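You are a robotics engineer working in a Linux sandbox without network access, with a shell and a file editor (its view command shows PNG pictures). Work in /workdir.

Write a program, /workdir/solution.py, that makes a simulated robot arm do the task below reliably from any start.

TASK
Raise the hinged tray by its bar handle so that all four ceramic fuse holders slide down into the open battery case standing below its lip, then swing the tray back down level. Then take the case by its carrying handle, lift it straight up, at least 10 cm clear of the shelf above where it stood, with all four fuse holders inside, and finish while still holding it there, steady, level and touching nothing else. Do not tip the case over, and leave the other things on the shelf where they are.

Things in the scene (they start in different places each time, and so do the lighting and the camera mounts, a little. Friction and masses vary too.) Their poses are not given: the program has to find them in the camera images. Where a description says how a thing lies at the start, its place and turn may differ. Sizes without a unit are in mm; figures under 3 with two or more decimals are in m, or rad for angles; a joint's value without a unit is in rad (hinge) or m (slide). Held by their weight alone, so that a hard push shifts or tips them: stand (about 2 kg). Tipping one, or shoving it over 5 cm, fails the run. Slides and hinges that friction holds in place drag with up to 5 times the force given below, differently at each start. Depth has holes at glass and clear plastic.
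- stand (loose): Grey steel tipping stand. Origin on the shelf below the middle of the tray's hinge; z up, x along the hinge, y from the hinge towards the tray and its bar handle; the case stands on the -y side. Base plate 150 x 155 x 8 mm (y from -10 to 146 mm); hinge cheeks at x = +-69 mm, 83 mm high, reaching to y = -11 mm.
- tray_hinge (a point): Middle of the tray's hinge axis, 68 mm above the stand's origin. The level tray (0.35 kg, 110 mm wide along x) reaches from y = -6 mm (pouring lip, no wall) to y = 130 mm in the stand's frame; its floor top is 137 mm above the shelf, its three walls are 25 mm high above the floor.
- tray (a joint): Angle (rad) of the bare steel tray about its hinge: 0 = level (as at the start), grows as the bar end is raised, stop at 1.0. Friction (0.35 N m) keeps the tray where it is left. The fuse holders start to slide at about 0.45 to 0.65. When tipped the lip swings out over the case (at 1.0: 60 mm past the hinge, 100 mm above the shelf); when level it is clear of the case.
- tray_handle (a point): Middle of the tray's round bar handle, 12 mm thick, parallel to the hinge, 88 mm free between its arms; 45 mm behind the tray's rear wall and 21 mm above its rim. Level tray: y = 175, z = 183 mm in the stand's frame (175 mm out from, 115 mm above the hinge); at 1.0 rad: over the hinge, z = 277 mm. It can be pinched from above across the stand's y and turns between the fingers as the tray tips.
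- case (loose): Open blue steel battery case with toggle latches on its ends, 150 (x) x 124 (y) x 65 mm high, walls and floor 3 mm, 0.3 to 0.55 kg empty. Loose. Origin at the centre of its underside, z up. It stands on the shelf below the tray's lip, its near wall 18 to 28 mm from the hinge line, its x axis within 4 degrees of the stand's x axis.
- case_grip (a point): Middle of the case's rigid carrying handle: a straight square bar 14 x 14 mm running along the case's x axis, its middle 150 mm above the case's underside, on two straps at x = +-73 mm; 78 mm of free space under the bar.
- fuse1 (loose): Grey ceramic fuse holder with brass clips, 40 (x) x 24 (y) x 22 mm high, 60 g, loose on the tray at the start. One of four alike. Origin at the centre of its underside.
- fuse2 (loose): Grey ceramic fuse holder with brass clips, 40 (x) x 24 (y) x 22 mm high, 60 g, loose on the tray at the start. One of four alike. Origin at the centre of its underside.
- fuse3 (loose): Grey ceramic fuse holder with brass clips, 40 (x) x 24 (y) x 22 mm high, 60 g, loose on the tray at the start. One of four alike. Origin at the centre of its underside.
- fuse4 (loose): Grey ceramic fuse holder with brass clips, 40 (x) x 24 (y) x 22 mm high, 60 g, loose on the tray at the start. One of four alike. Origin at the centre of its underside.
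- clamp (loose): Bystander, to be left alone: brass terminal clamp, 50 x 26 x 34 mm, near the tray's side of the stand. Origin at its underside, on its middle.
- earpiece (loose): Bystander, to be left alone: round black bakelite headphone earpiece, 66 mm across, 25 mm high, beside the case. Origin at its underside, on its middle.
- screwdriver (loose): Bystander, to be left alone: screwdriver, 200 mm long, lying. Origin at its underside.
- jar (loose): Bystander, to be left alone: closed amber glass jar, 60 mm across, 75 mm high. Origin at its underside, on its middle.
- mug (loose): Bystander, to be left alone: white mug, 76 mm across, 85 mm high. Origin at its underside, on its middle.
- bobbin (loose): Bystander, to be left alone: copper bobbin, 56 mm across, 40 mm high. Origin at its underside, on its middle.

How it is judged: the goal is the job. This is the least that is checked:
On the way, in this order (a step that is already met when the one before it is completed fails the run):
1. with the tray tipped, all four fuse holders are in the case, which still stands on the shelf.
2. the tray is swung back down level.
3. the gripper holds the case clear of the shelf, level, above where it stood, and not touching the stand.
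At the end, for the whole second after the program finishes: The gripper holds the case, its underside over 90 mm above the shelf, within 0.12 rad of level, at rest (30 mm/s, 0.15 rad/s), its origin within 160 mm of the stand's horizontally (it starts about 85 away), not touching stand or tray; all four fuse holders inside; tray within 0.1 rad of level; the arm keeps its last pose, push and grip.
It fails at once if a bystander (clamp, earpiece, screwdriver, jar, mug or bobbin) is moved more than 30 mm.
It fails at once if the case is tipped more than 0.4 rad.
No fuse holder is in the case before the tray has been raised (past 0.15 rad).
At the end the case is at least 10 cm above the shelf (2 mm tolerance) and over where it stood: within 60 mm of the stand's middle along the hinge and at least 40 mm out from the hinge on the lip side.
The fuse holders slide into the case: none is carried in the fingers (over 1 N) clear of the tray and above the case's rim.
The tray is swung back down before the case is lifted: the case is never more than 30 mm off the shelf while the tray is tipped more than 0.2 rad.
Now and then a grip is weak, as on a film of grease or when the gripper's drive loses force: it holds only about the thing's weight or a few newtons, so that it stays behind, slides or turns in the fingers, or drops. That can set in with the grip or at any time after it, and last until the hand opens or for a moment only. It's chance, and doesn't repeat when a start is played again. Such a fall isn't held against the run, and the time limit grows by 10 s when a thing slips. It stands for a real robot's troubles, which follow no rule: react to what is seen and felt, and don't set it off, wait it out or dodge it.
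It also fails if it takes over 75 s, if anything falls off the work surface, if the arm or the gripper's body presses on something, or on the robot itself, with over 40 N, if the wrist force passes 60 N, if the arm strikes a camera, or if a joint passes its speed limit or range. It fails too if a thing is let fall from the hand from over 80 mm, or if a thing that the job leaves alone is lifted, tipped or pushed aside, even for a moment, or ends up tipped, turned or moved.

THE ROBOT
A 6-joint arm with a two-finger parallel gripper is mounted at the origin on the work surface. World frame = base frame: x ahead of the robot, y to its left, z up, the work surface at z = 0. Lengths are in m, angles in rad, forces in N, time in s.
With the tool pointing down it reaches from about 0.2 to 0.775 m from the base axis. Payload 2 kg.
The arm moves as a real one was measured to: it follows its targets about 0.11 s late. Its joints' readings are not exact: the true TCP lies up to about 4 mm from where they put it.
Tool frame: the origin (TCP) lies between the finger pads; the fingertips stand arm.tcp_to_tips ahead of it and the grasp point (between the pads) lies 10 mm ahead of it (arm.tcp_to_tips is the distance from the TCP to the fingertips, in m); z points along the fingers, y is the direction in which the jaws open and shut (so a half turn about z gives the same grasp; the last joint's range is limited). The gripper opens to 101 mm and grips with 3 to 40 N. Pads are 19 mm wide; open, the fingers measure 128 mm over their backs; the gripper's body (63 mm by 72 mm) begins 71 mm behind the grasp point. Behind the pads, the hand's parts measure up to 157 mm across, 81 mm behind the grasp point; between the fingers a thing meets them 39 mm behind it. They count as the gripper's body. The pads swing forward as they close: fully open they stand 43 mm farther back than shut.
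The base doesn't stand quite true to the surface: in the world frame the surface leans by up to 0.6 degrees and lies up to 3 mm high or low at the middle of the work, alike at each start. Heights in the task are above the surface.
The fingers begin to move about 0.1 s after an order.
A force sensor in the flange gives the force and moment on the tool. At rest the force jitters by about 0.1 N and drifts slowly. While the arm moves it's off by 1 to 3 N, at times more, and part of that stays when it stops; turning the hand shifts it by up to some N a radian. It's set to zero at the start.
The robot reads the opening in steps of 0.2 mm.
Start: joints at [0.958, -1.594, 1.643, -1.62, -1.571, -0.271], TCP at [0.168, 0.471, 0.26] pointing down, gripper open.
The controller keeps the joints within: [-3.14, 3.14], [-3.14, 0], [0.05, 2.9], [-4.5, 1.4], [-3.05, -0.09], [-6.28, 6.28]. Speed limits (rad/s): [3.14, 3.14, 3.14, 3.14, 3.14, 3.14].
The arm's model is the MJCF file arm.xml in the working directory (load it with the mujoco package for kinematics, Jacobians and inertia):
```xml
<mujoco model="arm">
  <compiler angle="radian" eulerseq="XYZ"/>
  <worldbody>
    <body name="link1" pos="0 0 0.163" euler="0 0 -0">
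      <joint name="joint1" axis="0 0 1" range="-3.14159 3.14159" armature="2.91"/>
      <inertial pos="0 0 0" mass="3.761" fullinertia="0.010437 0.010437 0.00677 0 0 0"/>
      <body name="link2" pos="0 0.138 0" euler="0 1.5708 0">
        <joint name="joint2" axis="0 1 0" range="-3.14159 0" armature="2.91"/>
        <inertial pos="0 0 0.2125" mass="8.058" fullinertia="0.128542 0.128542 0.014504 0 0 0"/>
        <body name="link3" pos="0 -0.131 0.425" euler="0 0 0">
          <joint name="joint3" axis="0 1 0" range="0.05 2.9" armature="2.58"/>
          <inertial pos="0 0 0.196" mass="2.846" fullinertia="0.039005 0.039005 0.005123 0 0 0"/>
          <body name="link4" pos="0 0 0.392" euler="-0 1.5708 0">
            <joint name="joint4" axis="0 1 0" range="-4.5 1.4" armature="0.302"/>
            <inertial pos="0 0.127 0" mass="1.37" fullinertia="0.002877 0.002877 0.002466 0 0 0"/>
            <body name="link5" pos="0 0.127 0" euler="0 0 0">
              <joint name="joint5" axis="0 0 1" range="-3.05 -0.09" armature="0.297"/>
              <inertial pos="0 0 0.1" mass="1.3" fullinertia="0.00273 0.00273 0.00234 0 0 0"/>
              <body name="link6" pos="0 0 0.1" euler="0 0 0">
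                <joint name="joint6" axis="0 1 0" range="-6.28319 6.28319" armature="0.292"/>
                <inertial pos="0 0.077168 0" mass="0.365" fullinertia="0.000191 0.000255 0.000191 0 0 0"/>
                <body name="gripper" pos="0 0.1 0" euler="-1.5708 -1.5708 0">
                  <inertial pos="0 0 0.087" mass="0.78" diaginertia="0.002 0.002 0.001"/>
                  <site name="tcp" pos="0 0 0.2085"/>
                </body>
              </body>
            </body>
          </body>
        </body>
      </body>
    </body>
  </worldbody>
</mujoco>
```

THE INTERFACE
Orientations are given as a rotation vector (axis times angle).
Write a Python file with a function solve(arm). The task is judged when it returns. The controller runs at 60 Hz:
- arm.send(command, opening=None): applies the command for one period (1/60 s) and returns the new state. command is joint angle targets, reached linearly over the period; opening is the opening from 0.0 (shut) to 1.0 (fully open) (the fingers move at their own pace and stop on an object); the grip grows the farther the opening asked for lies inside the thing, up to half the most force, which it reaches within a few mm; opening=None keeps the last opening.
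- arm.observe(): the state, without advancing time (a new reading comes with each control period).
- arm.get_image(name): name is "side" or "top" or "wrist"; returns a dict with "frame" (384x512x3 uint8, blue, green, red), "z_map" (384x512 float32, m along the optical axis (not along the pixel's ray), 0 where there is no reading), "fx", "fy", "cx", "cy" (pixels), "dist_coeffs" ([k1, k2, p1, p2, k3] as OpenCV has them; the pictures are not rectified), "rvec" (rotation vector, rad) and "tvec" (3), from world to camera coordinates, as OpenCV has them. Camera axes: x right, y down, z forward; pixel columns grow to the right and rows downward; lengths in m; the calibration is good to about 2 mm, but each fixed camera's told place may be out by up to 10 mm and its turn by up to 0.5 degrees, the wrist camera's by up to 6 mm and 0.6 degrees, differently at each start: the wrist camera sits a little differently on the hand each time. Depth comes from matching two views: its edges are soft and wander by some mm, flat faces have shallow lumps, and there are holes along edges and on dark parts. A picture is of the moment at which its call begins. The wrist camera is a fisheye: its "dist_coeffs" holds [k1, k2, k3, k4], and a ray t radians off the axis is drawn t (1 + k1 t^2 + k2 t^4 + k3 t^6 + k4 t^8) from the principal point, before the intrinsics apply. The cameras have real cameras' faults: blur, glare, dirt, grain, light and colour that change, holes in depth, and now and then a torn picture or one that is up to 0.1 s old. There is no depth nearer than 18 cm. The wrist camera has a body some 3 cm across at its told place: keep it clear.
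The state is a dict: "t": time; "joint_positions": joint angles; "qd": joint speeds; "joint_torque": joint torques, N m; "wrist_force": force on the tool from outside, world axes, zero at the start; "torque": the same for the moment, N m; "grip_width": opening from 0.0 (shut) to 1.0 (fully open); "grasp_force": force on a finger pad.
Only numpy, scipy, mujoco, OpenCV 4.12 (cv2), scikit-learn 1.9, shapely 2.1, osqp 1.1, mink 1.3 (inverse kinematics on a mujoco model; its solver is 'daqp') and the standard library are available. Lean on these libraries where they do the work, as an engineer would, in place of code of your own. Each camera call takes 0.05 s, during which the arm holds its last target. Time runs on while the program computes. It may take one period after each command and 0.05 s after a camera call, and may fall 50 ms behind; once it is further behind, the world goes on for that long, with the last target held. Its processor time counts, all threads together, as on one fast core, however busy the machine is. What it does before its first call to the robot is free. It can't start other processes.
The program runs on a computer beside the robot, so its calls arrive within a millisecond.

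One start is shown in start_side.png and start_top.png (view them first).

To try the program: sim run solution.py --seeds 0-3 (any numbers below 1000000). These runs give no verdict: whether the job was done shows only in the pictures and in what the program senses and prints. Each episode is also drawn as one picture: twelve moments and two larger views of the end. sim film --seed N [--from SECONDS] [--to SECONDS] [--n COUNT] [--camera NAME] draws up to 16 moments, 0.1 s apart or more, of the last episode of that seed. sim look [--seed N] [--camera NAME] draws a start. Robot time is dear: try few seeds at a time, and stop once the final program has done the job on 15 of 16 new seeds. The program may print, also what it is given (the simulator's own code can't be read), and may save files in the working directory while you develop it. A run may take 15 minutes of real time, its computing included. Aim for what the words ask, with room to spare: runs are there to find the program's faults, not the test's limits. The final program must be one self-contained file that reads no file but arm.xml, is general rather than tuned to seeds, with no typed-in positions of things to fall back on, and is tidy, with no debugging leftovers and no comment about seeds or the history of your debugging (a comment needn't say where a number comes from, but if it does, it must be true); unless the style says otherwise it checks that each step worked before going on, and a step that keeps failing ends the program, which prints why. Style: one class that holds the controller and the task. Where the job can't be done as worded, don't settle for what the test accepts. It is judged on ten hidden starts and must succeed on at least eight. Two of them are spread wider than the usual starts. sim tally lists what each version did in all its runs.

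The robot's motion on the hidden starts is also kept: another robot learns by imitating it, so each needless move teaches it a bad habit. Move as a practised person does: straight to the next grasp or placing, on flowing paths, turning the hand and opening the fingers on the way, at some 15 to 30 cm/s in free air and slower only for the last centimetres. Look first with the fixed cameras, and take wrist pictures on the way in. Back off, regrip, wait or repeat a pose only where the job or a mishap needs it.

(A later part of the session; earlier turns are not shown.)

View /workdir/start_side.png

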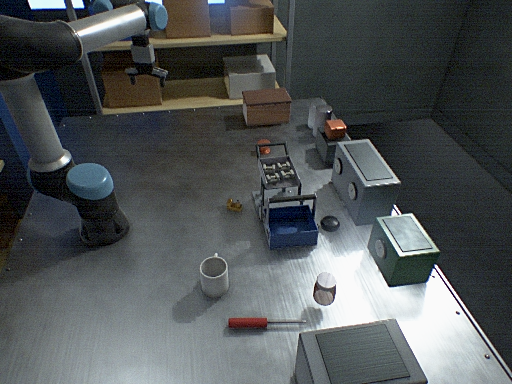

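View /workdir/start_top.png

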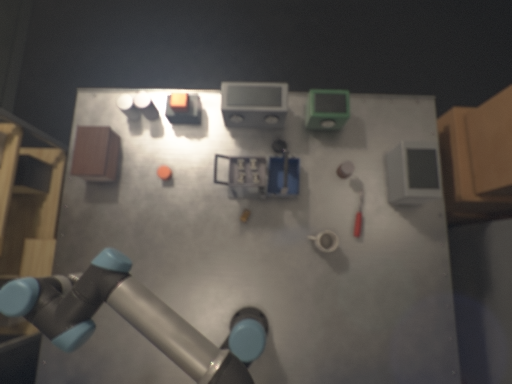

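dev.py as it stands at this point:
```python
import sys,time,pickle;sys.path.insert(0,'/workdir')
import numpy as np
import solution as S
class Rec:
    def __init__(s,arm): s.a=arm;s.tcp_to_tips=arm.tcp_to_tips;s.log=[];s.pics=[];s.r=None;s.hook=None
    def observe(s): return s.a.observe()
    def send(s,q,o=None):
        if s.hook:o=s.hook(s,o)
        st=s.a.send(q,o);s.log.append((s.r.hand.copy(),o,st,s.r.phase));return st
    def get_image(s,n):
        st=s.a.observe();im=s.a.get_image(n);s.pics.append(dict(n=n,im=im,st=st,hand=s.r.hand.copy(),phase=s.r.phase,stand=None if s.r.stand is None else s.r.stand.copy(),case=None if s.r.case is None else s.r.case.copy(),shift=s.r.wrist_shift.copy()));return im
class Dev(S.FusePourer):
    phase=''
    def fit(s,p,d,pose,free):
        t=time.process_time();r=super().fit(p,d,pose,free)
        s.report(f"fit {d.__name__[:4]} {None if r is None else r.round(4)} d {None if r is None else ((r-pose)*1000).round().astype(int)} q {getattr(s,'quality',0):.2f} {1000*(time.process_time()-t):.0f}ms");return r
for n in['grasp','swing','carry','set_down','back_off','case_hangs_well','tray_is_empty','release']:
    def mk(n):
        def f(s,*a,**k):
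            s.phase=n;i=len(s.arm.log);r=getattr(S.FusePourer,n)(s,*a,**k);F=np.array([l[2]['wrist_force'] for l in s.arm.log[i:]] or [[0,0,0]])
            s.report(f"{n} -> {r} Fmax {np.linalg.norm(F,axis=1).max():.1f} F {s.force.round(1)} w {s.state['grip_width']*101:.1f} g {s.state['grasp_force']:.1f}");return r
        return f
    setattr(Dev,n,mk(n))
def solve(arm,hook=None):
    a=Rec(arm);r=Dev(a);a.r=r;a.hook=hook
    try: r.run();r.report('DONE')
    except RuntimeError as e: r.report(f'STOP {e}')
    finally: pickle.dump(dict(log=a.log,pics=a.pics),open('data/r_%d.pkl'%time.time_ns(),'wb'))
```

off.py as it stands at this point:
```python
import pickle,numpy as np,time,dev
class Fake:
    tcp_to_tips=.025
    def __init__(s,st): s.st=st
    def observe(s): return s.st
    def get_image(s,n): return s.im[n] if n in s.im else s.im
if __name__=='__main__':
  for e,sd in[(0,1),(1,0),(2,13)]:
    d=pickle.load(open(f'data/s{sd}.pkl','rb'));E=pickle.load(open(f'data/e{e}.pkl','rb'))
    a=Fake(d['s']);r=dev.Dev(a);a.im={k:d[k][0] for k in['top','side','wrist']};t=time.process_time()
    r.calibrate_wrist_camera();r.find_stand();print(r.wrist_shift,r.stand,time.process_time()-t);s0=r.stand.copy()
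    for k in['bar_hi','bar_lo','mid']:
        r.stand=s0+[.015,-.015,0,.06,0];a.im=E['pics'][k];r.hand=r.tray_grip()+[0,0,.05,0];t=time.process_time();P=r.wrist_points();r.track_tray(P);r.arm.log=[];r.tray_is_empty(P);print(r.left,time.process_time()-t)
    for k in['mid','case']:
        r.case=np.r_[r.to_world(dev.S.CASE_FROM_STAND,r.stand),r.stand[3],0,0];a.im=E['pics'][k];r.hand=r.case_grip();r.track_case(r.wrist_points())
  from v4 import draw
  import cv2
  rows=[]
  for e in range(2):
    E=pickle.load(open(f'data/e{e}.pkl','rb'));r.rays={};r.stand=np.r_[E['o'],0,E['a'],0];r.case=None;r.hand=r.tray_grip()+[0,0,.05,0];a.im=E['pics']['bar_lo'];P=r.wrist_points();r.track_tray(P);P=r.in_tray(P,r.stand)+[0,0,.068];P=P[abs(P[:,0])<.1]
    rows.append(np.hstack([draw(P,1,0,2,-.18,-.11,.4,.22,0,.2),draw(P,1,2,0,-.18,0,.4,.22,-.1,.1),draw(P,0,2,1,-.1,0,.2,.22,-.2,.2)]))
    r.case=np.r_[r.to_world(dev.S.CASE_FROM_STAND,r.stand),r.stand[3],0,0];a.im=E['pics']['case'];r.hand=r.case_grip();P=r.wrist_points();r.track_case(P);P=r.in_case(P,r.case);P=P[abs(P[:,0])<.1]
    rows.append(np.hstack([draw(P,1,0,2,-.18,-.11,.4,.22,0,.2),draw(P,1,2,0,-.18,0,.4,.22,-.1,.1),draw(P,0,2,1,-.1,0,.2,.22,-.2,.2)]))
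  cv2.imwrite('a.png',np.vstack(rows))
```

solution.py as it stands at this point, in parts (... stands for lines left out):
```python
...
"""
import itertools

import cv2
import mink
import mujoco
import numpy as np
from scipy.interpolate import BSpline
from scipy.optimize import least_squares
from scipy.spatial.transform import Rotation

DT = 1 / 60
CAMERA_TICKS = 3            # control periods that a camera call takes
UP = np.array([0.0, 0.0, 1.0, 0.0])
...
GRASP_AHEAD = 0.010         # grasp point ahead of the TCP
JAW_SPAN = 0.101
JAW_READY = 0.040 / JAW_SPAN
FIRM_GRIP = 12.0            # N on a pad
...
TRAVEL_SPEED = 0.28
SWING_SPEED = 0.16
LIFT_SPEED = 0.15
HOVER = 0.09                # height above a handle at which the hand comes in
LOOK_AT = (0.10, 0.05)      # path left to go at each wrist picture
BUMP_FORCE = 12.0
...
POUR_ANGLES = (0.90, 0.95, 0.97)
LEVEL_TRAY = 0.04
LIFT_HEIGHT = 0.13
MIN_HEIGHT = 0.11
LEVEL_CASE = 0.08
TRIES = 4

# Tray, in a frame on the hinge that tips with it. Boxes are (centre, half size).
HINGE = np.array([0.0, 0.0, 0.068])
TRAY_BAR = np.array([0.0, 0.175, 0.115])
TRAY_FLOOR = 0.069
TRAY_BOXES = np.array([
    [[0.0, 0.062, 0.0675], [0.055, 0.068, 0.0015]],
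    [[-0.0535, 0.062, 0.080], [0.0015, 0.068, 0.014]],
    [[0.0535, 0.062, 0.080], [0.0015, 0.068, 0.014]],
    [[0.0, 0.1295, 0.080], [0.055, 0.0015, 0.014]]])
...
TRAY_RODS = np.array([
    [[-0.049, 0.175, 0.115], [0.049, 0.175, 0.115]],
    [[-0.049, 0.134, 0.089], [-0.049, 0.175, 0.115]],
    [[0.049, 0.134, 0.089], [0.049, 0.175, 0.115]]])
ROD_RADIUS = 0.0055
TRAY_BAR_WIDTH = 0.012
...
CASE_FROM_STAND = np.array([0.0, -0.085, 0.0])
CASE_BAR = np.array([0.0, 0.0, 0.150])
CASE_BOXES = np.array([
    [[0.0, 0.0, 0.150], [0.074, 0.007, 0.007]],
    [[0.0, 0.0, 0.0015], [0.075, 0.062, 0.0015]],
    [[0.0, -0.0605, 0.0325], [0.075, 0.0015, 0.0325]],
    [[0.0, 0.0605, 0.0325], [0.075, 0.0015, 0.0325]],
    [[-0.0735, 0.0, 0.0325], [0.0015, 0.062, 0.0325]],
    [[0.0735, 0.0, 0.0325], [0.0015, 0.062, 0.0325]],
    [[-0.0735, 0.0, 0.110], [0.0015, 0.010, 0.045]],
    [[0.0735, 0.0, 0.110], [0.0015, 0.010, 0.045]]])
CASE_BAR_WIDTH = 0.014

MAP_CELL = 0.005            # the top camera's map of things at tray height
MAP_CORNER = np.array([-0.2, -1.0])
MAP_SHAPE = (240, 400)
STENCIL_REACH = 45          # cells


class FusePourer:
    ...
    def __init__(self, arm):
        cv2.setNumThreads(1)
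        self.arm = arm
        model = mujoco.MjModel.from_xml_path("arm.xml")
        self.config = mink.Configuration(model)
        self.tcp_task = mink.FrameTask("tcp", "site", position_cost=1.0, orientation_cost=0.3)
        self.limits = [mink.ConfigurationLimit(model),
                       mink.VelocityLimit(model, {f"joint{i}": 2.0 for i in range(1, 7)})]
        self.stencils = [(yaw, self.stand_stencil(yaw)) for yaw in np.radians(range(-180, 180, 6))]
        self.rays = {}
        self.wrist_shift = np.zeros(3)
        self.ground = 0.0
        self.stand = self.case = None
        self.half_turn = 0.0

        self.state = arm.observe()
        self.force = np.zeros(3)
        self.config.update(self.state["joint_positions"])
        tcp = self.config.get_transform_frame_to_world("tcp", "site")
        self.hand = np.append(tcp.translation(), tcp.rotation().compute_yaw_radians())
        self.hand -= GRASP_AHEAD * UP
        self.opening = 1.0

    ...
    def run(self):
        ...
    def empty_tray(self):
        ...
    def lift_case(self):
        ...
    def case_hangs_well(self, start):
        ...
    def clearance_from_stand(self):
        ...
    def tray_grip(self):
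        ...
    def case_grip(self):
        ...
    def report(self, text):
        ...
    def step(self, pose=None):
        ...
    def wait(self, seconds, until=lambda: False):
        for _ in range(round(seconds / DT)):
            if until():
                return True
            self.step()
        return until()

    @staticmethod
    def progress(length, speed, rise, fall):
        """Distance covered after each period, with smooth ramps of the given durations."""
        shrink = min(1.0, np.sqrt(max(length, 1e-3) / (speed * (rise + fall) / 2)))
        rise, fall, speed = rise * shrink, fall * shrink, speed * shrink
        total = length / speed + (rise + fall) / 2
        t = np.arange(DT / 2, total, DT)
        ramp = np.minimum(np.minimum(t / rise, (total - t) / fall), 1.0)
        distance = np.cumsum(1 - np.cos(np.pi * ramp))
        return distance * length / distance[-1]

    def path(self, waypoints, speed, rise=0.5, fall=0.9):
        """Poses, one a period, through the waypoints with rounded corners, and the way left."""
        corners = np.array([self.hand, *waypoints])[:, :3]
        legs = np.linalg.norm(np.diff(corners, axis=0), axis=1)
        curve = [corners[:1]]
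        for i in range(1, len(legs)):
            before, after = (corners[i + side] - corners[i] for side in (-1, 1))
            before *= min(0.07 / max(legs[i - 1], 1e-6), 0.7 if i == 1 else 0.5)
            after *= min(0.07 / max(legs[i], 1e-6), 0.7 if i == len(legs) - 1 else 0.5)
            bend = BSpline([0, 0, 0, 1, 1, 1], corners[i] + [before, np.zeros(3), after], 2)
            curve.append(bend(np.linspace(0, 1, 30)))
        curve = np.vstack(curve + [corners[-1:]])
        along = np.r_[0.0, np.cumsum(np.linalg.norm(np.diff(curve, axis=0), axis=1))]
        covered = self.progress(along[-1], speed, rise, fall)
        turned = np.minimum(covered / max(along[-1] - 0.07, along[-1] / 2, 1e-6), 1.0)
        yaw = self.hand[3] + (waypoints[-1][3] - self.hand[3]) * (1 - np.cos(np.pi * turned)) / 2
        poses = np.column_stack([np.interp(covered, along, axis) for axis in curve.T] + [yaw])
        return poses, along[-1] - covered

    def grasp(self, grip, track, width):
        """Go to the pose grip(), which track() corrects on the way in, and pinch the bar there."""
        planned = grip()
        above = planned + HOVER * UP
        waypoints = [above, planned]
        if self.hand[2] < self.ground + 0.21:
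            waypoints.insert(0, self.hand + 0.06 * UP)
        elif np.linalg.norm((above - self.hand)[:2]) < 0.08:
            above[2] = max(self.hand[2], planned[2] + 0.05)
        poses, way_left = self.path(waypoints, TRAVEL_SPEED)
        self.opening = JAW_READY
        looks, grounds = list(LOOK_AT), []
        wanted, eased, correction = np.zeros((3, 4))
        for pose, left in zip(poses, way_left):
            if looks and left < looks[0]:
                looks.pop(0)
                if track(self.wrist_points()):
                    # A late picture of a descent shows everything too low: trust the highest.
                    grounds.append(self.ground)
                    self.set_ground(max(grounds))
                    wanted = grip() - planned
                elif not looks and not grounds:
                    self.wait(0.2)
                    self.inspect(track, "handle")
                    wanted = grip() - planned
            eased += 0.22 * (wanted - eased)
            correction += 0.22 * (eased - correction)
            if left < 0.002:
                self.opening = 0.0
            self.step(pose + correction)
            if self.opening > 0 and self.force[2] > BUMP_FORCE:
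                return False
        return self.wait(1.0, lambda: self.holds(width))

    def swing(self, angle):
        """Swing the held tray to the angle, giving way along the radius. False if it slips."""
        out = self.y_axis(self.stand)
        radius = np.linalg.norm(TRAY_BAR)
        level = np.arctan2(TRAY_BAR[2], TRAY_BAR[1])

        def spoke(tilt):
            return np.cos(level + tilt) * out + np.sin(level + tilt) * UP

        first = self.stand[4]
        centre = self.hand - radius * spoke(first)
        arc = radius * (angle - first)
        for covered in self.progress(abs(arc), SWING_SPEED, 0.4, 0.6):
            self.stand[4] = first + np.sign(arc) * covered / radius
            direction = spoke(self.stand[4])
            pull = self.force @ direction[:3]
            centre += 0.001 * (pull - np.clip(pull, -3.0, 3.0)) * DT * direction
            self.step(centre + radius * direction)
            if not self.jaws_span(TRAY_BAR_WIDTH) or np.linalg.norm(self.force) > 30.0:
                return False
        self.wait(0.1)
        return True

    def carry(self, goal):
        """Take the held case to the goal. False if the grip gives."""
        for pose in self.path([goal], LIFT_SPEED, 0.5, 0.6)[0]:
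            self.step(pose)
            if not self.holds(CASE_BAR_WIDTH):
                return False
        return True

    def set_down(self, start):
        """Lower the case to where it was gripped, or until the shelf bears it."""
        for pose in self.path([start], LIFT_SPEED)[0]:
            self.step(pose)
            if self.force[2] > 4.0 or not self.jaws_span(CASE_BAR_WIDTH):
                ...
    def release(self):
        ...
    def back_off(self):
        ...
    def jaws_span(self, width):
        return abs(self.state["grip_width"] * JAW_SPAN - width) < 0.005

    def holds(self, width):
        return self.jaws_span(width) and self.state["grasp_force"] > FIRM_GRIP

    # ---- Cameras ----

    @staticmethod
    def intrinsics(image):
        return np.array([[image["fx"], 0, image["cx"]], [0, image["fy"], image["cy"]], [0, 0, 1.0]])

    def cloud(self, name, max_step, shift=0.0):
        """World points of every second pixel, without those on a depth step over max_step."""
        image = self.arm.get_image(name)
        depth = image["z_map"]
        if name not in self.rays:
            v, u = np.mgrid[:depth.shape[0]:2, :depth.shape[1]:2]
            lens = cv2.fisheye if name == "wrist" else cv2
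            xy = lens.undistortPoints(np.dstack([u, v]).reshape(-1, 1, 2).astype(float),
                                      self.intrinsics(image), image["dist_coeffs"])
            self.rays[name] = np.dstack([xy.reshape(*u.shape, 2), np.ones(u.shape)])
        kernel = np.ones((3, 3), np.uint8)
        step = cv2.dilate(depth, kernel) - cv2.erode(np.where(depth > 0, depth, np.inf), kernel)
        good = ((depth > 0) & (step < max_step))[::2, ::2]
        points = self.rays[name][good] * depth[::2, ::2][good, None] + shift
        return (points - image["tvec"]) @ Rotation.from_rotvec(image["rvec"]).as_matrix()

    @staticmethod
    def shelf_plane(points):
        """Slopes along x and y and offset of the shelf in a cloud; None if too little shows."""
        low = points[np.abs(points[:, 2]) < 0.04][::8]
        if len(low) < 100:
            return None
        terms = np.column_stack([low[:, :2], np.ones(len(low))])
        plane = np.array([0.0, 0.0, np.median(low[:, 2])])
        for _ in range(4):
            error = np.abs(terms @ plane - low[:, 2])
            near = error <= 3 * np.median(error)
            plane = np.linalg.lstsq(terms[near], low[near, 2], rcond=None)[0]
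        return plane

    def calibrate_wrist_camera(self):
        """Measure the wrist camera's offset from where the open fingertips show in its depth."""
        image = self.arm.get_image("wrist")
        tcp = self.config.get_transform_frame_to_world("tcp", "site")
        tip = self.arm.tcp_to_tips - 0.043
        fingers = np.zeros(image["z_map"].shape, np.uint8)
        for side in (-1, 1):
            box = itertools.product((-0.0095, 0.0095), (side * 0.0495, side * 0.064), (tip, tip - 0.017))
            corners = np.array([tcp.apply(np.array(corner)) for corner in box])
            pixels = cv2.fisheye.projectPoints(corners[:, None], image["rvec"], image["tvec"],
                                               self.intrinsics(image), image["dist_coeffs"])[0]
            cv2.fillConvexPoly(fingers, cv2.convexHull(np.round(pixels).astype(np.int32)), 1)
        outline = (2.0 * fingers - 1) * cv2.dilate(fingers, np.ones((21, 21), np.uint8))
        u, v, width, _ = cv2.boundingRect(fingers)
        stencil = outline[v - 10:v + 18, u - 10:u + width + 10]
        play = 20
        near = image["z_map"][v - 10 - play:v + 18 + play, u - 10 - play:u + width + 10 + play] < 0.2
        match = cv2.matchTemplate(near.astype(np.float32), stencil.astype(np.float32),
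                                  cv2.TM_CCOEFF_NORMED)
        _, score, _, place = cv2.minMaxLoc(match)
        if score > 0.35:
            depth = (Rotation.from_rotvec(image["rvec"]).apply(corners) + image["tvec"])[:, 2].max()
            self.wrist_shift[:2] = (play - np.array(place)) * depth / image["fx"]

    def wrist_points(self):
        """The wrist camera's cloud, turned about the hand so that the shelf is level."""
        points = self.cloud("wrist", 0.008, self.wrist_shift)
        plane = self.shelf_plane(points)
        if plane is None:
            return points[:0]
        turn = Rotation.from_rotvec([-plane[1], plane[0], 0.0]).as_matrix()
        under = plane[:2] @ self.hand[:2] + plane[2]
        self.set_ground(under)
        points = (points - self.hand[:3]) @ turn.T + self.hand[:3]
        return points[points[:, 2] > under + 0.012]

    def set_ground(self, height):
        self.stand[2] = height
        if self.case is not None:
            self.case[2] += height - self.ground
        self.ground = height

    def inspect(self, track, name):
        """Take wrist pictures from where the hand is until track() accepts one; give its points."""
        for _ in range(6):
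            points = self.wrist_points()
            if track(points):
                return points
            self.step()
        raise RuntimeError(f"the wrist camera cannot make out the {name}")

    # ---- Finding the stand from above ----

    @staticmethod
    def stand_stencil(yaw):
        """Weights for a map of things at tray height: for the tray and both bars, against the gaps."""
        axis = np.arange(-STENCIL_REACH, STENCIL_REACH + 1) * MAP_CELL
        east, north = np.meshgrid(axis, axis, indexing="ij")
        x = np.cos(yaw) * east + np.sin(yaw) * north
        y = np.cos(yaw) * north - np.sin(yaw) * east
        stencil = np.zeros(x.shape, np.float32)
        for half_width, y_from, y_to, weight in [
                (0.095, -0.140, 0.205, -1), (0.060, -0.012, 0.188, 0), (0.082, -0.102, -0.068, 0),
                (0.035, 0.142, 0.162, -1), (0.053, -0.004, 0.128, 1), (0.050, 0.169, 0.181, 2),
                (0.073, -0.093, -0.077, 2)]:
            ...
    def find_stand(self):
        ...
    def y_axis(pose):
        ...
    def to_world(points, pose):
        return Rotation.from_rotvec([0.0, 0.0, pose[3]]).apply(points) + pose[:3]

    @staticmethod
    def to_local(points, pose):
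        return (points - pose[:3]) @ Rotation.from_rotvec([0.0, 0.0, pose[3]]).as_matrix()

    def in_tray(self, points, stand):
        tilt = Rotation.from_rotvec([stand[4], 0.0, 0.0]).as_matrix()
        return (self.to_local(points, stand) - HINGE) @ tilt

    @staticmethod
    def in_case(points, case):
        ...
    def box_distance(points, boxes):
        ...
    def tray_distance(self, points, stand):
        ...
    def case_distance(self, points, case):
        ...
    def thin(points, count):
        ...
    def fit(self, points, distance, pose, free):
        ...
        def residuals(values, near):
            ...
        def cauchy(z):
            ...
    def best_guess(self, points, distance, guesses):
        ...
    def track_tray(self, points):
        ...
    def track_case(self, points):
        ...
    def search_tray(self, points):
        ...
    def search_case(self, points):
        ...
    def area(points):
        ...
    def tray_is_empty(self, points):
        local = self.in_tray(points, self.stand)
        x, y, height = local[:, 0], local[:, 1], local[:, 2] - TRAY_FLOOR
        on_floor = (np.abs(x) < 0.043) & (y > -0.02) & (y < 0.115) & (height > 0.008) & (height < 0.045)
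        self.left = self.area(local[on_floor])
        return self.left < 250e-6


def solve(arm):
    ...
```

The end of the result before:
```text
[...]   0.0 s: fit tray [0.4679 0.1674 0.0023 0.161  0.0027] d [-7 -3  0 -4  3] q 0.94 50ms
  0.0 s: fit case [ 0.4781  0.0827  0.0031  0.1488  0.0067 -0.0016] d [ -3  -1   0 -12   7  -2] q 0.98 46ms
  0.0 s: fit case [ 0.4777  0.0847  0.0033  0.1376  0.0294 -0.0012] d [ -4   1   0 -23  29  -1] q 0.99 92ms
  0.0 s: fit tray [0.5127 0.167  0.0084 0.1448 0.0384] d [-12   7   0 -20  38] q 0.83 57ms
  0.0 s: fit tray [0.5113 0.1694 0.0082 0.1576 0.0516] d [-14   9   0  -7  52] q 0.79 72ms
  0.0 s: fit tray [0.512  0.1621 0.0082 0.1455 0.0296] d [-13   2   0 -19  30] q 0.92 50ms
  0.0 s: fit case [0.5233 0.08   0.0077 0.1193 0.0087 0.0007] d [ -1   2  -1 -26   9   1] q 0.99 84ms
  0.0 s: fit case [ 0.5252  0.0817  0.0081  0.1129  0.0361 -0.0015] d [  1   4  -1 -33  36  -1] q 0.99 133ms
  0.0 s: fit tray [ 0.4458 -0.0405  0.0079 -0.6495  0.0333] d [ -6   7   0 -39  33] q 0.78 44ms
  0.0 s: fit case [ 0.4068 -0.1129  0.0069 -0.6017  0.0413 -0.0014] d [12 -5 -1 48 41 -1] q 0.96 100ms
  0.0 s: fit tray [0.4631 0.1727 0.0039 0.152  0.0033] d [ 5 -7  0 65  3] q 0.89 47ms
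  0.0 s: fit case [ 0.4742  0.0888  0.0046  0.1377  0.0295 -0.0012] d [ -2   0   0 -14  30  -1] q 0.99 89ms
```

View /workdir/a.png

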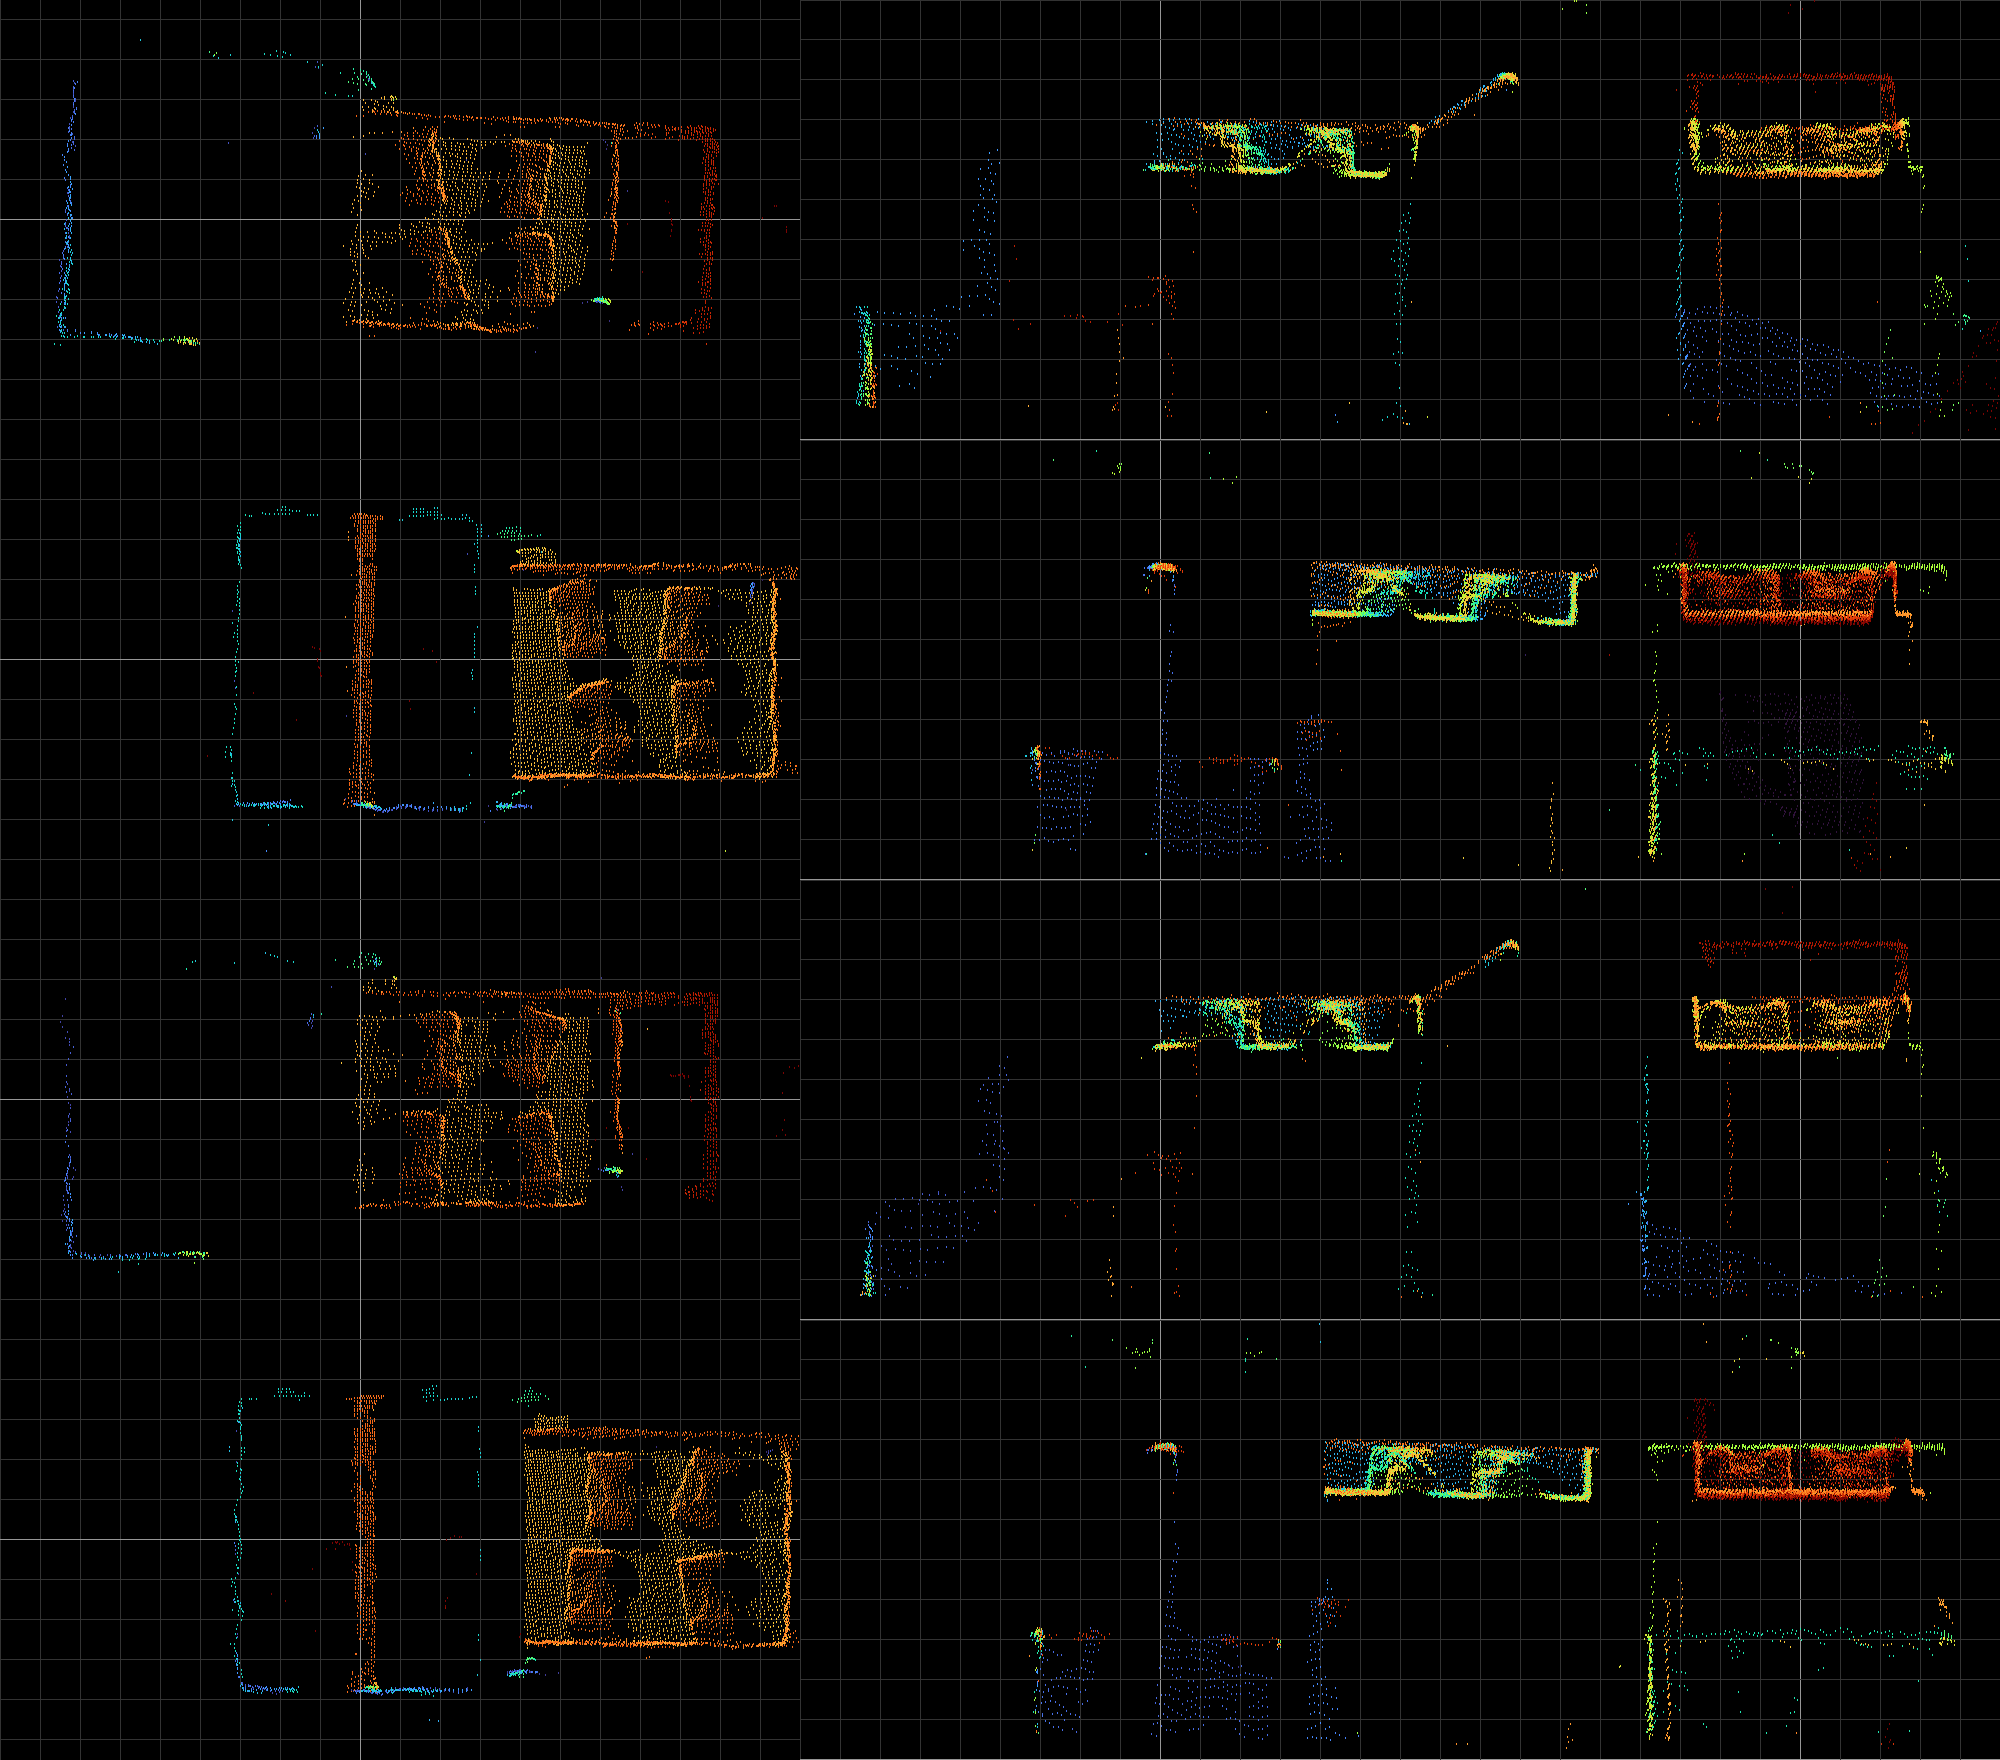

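```bash
cd /workdir; python - <<'E'
s=open('solution.py').read()
a=s.index('# Tray, in a frame');b=s.index('MAP_CELL =')
s=s[:a]+'''# The faces that show from above, each as (a corner, one side, the other side) in mm.
# The tray's frame lies on the hinge and tips with it.
HINGE = np.array([0.0, 0.0, 0.068])
TRAY_BAR = np.array([0.0, 0.175, 0.115])
TRAY_BAR_WIDTH = 0.012
TRAY_FLOOR = 0.069
TRAY_FACES = [
    [(-54, -6, 69), (108, 0, 0), (0, 136, 0)],      # floor
    [(-54, -6, 69), (0, 0, 25), (0, 136, 0)],       # walls
    [(54, -6, 69), (0, 0, 25), (0, 136, 0)],
    [(-54, 130, 69), (0, 0, 25), (108, 0, 0)],
    [(-52, 171, 119), (104, 0, 0), (0, 4, 2)],      # bar
    [(-52, 175, 121), (104, 0, 0), (0, 4, -2)],
    [(-52, 179, 119), (104, 0, 0), (0, 2, -4)],
    [(-52, 134, 94), (6, 0, 0), (0, 39, 26)],       # arms
    [(46, 134, 94), (6, 0, 0), (0, 39, 26)]]

CASE_FROM_STAND = np.array([0.0, -0.085, 0.0])
CASE_BAR = np.array([0.0, 0.0, 0.150])
CASE_BAR_WIDTH = 0.014
CASE_FACES = [
    [(-73, -60, 3), (146, 0, 0), (0, 120, 0)],      # floor
    [(-73, -60, 3), (146, 0, 0), (0, 0, 62)],       # walls
    [(-73, 60, 3), (146, 0, 0), (0, 0, 62)],
    [(-73, -60, 3), (0, 120, 0), (0, 0, 62)],
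    [(73, -60, 3), (0, 120, 0), (0, 0, 62)],
    [(-73, -10, 65), (0, 20, 0), (0, 0, 92)],       # straps
    [(73, -10, 65), (0, 20, 0), (0, 0, 92)],
    [(-73, -5, 157), (146, 0, 0), (0, 10, 0)]]      # bar
FAR = 0.012                 # distances from a model are capped at this

'''+s[b:]
a=s.index('    def in_tray(');b=s.index('    @staticmethod\n    def area')
s=s[:a]+'''    @staticmethod
    def tray_frame(stand):
        return stand[:3] + HINGE, Rotation.from_euler("ZX", stand[3:]).as_matrix()

    @staticmethod
    def case_frame(case):
        return case[:3], Rotation.from_euler("ZXY", case[3:]).as_matrix()

    @staticmethod
    def distance_field(faces):
        """A function that gives the distance of points from the faces, read from a 1 mm grid."""
        cells = []
        for corner, *sides in np.array(faces):
            one, other = (np.linspace(0 * side, side, 2 * np.abs(side).max() + 1) for side in sides)
            cells.append(np.round(corner + one[:, None] + other).astype(int).reshape(-1, 3))
        cells = np.vstack(cells)
        margin = round(FAR * 1000)
        low = cells.min(axis=0) - margin
        empty = np.ones(cells.max(axis=0) - low + margin + 1, bool)
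        empty[tuple((cells - low).T)] = False
        grid = np.minimum(ndimage.distance_transform_edt(empty) / 1000, FAR).astype(np.float32)
        return lambda points, order=1: ndimage.map_coordinates(
            grid, np.moveaxis(points * 1000 - low, -1, 0), order=order, cval=FAR, output=float)

    @staticmethod
    def thin(points, count):
        return points[np.linspace(0, len(points) - 1, min(count, len(points))).astype(int)]

    def fit(self, points, frame, field, guesses, free, reach):
        """The pose of a model in the cloud, or None if it does not show there.

        Each guess is slid over the shelf by up to the reach, and the free entries of the best
        are then refined.
        """
        def local(world, pose):
            origin, axes = frame(pose)
            return (world - origin) @ axes

        def residuals(values):
            pose[free] = values
            return field(local(near, pose))

        def cauchy(z):
            """Cauchy loss with its curvature left out, which takes fewer steps."""
            return np.array([np.log1p(z), 1 / (1 + z), np.zeros_like(z)])

        steps = np.arange(-reach, reach + 0.001, 0.006)
        slides = np.array(list(itertools.product(steps, steps, [0.0])))
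        sample, best = self.thin(points, 400), -1.0
        for guess in guesses:
            slid = local(sample, guess) - (slides @ frame(guess)[1])[:, None]
            scores = np.exp(-(field(slid, order=0) / 0.004) ** 2).sum(axis=1)
            if scores.max() > best:
                best, pose = scores.max(), guess.copy()
                pose[:3] += slides[scores.argmax()]

        points = self.thin(points, 5000)
        near = self.thin(points[field(local(points, pose)) < 0.008], 900)
        if len(near) < 200:
            return None
        pose[free] = least_squares(residuals, pose[free], loss=cauchy, f_scale=0.0015, max_nfev=12,
                                   ftol=1e-4, x_scale=np.where(np.array(free) < 3, 0.01, 0.1)).x
        self.quality = np.mean(field(local(near, pose)) < 0.002)
        return pose if self.quality > 0.5 else None

    def track_tray(self, points, turns=np.linspace(-0.12, 0.12, 7), angles=None, reach=0.024):
        x, y, height = self.to_local(points, self.stand).T
        points = points[(np.abs(x) < 0.1) & (y > -0.05) & (y < 0.22) & (height > 0.11) & (height < 0.29)]
        guesses = [np.r_[self.stand[:3], self.stand[3] + turn, angle]
                   for turn in turns for angle in (self.stand[4:] if angles is None else angles)]
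        stand = self.fit(points, self.tray_frame, self.tray_field, guesses, [0, 1, 2, 3, 4], reach)
        if stand is not None:
            self.stand = stand
        return stand is not None

    def search_tray(self, points):
        return self.track_tray(points, (-0.06, 0.0, 0.06), np.linspace(0.0, 1.0, 26), 0.012)

    def track_case(self, points, turns=np.linspace(-0.1, 0.1, 5), leans=(0.0,), reach=0.018):
        x, y, height = self.to_local(points, self.case).T
        points = points[(np.abs(x) < 0.09 + reach) & (np.abs(y) < 0.06 + reach) & (height < 0.18)]
        guesses = [self.case + np.r_[0, 0, 0, turn, roll, pitch]
                   for turn, roll, pitch in itertools.product(turns, leans, leans)]
        free = [0, 1, 2, 3] if len(leans) == 1 else [0, 1, 2, 3, 4, 5]
        case = self.fit(points, self.case_frame, self.case_field, guesses, free, reach)
        if case is not None:
            self.case = case
        return case is not None

    def search_case(self, points):
        self.case[[2, 4, 5]] = self.ground, 0.0, 0.0
        return self.track_case(points, np.linspace(-0.4, 0.4, 11), reach=0.048)

'''+s[b:]
s=s.replace('from scipy.interpolate','from scipy import ndimage\nfrom scipy.interpolate')
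s=s.replace('''        self.rays = {}
''','''        self.tray_field = self.distance_field(TRAY_FACES)
        self.case_field = self.distance_field(CASE_FACES)
        self.rays = {}
''')
s=s.replace('''        local = self.in_tray(points, self.stand)
''','''        origin, axes = self.tray_frame(self.stand)
        local = (points - origin) @ axes
''')
s=s.replace('''        self.stand[2] = height
''','''        self.stand[2] += height - self.ground
''')
s=s.replace('''                    grounds.append(self.ground)
                    self.set_ground(max(grounds))
                    wanted = grip() - planned
''','''                    wanted = grip() - planned
                    grounds.append(wanted[2])
                    wanted[2] = max(grounds)
''').replace('grounds','heights')
open('solution.py','w').write(s)
s=open('dev.py').read()
s=s.replace("def fit(s,p,d,pose,free):","def fit(s,p,d,f,g,free,reach):").replace("r=super().fit(p,d,pose,free)","r=super().fit(p,d,f,g,free,reach);pose=g[len(g)//2]")
open('dev.py','w').write(s)
s=open('off.py').read()
s=s.replace("P=r.in_tray(P,r.stand)","o,A=r.tray_frame(r.stand);P=(P-o)@A").replace("P=r.in_case(P,r.case)","o,A=r.case_frame(r.case);P=(P-o)@A").replace("s0+[.015,-.015,0,.06,0]","s0+[.005,-.005,r.ground,.04,0]")
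open('off.py','w').write(s)
E
OMP_NUM_THREADS=1 python off.py | grep fit
```

View /workdir/a.png

```text
  0.0 s: fit tray [ 0.4482 -0.049   0.0064 -0.5992 -0.0036] d [-17  -4   0 -11  -4] q 0.84 47ms
  0.0 s: fit tray [ 0.4475 -0.0483  0.0063 -0.5968 -0.0021] d [-18  -3   0  -8  -2] q 0.82 64ms
  0.0 s: fit tray [ 0.4462 -0.0509  0.0068 -0.6012 -0.0031] d [-19  -6   0 -13  -3] q 0.85 36ms
  0.0 s: fit case [ 0.4083 -0.1165  0.004  -0.5794  0.      0.    ] d [10  5 -1 22  0  0] q 0.88 34ms
  0.0 s: fit case [ 0.4072 -0.1185  0.0052 -0.5792  0.      0.    ] d [ 9  3 -1 22  0  0] q 0.96 37ms
  0.0 s: fit tray [ 0.4688  0.1679  0.0029  0.1531 -0.0008] d [  4 -12   1   8  -1] q 0.84 35ms
  0.0 s: fit tray [0.4682 0.1679 0.0029 0.1543 0.0005] d [  3 -12   0  10   0] q 0.83 32ms
  0.0 s: fit tray [ 0.4679  0.1663  0.0027  0.1488 -0.0032] d [  3 -14   0   4  -3] q 0.88 36ms
  0.0 s: fit case [0.4764 0.0834 0.0027 0.1411 0.     0.    ] d [-4  1 -1 -8  0  0] q 0.85 19ms
  0.0 s: fit case [0.4763 0.0822 0.0031 0.1447 0.     0.    ] d [-4  0 -1 -4  0  0] q 0.95 18ms
  0.0 s: fit tray [ 5.125e-01  1.661e-01  8.000e-03  1.640e-01 -1.000e-04] d [-3 -4  0 19  0] q 0.83 36ms
  0.0 s: fit tray [ 0.5115  0.166   0.008   0.1671 -0.001 ] d [-3 -4  0 22 -1] q 0.82 39ms
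  0.0 s: fit tray [ 0.5137  0.1631  0.008   0.1655 -0.0042] d [-1 -7  0 21 -4] q 0.85 37ms
  0.0 s: fit case [0.523  0.0804 0.0074 0.1168 0.     0.    ] d [ -5   1  -1 -49   0   0] q 0.83 20ms
  0.0 s: fit case [0.5241 0.079  0.008  0.1171 0.     0.    ] d [ -4   0  -1 -48   0   0] q 0.93 20ms
  0.0 s: fit tray [ 0.4278 -0.071   0.0064 -0.6067  0.0058] d [-24 -23   7   4   6] q 0.57 44ms
  0.0 s: fit case [ 0.4042 -0.1165  0.0067 -0.5817  0.      0.    ] d [25 24  1 25  0  0] q 0.97 24ms
  0.0 s: fit tray [ 0.4677  0.1594  0.004   0.1616 -0.0027] d [  9 -21   8  74  -3] q 0.81 42ms
  0.0 s: fit case [0.4729 0.0863 0.0046 0.1442 0.     0.    ] d [ -8  11   0 -17   0   0] q 0.95 21ms
```

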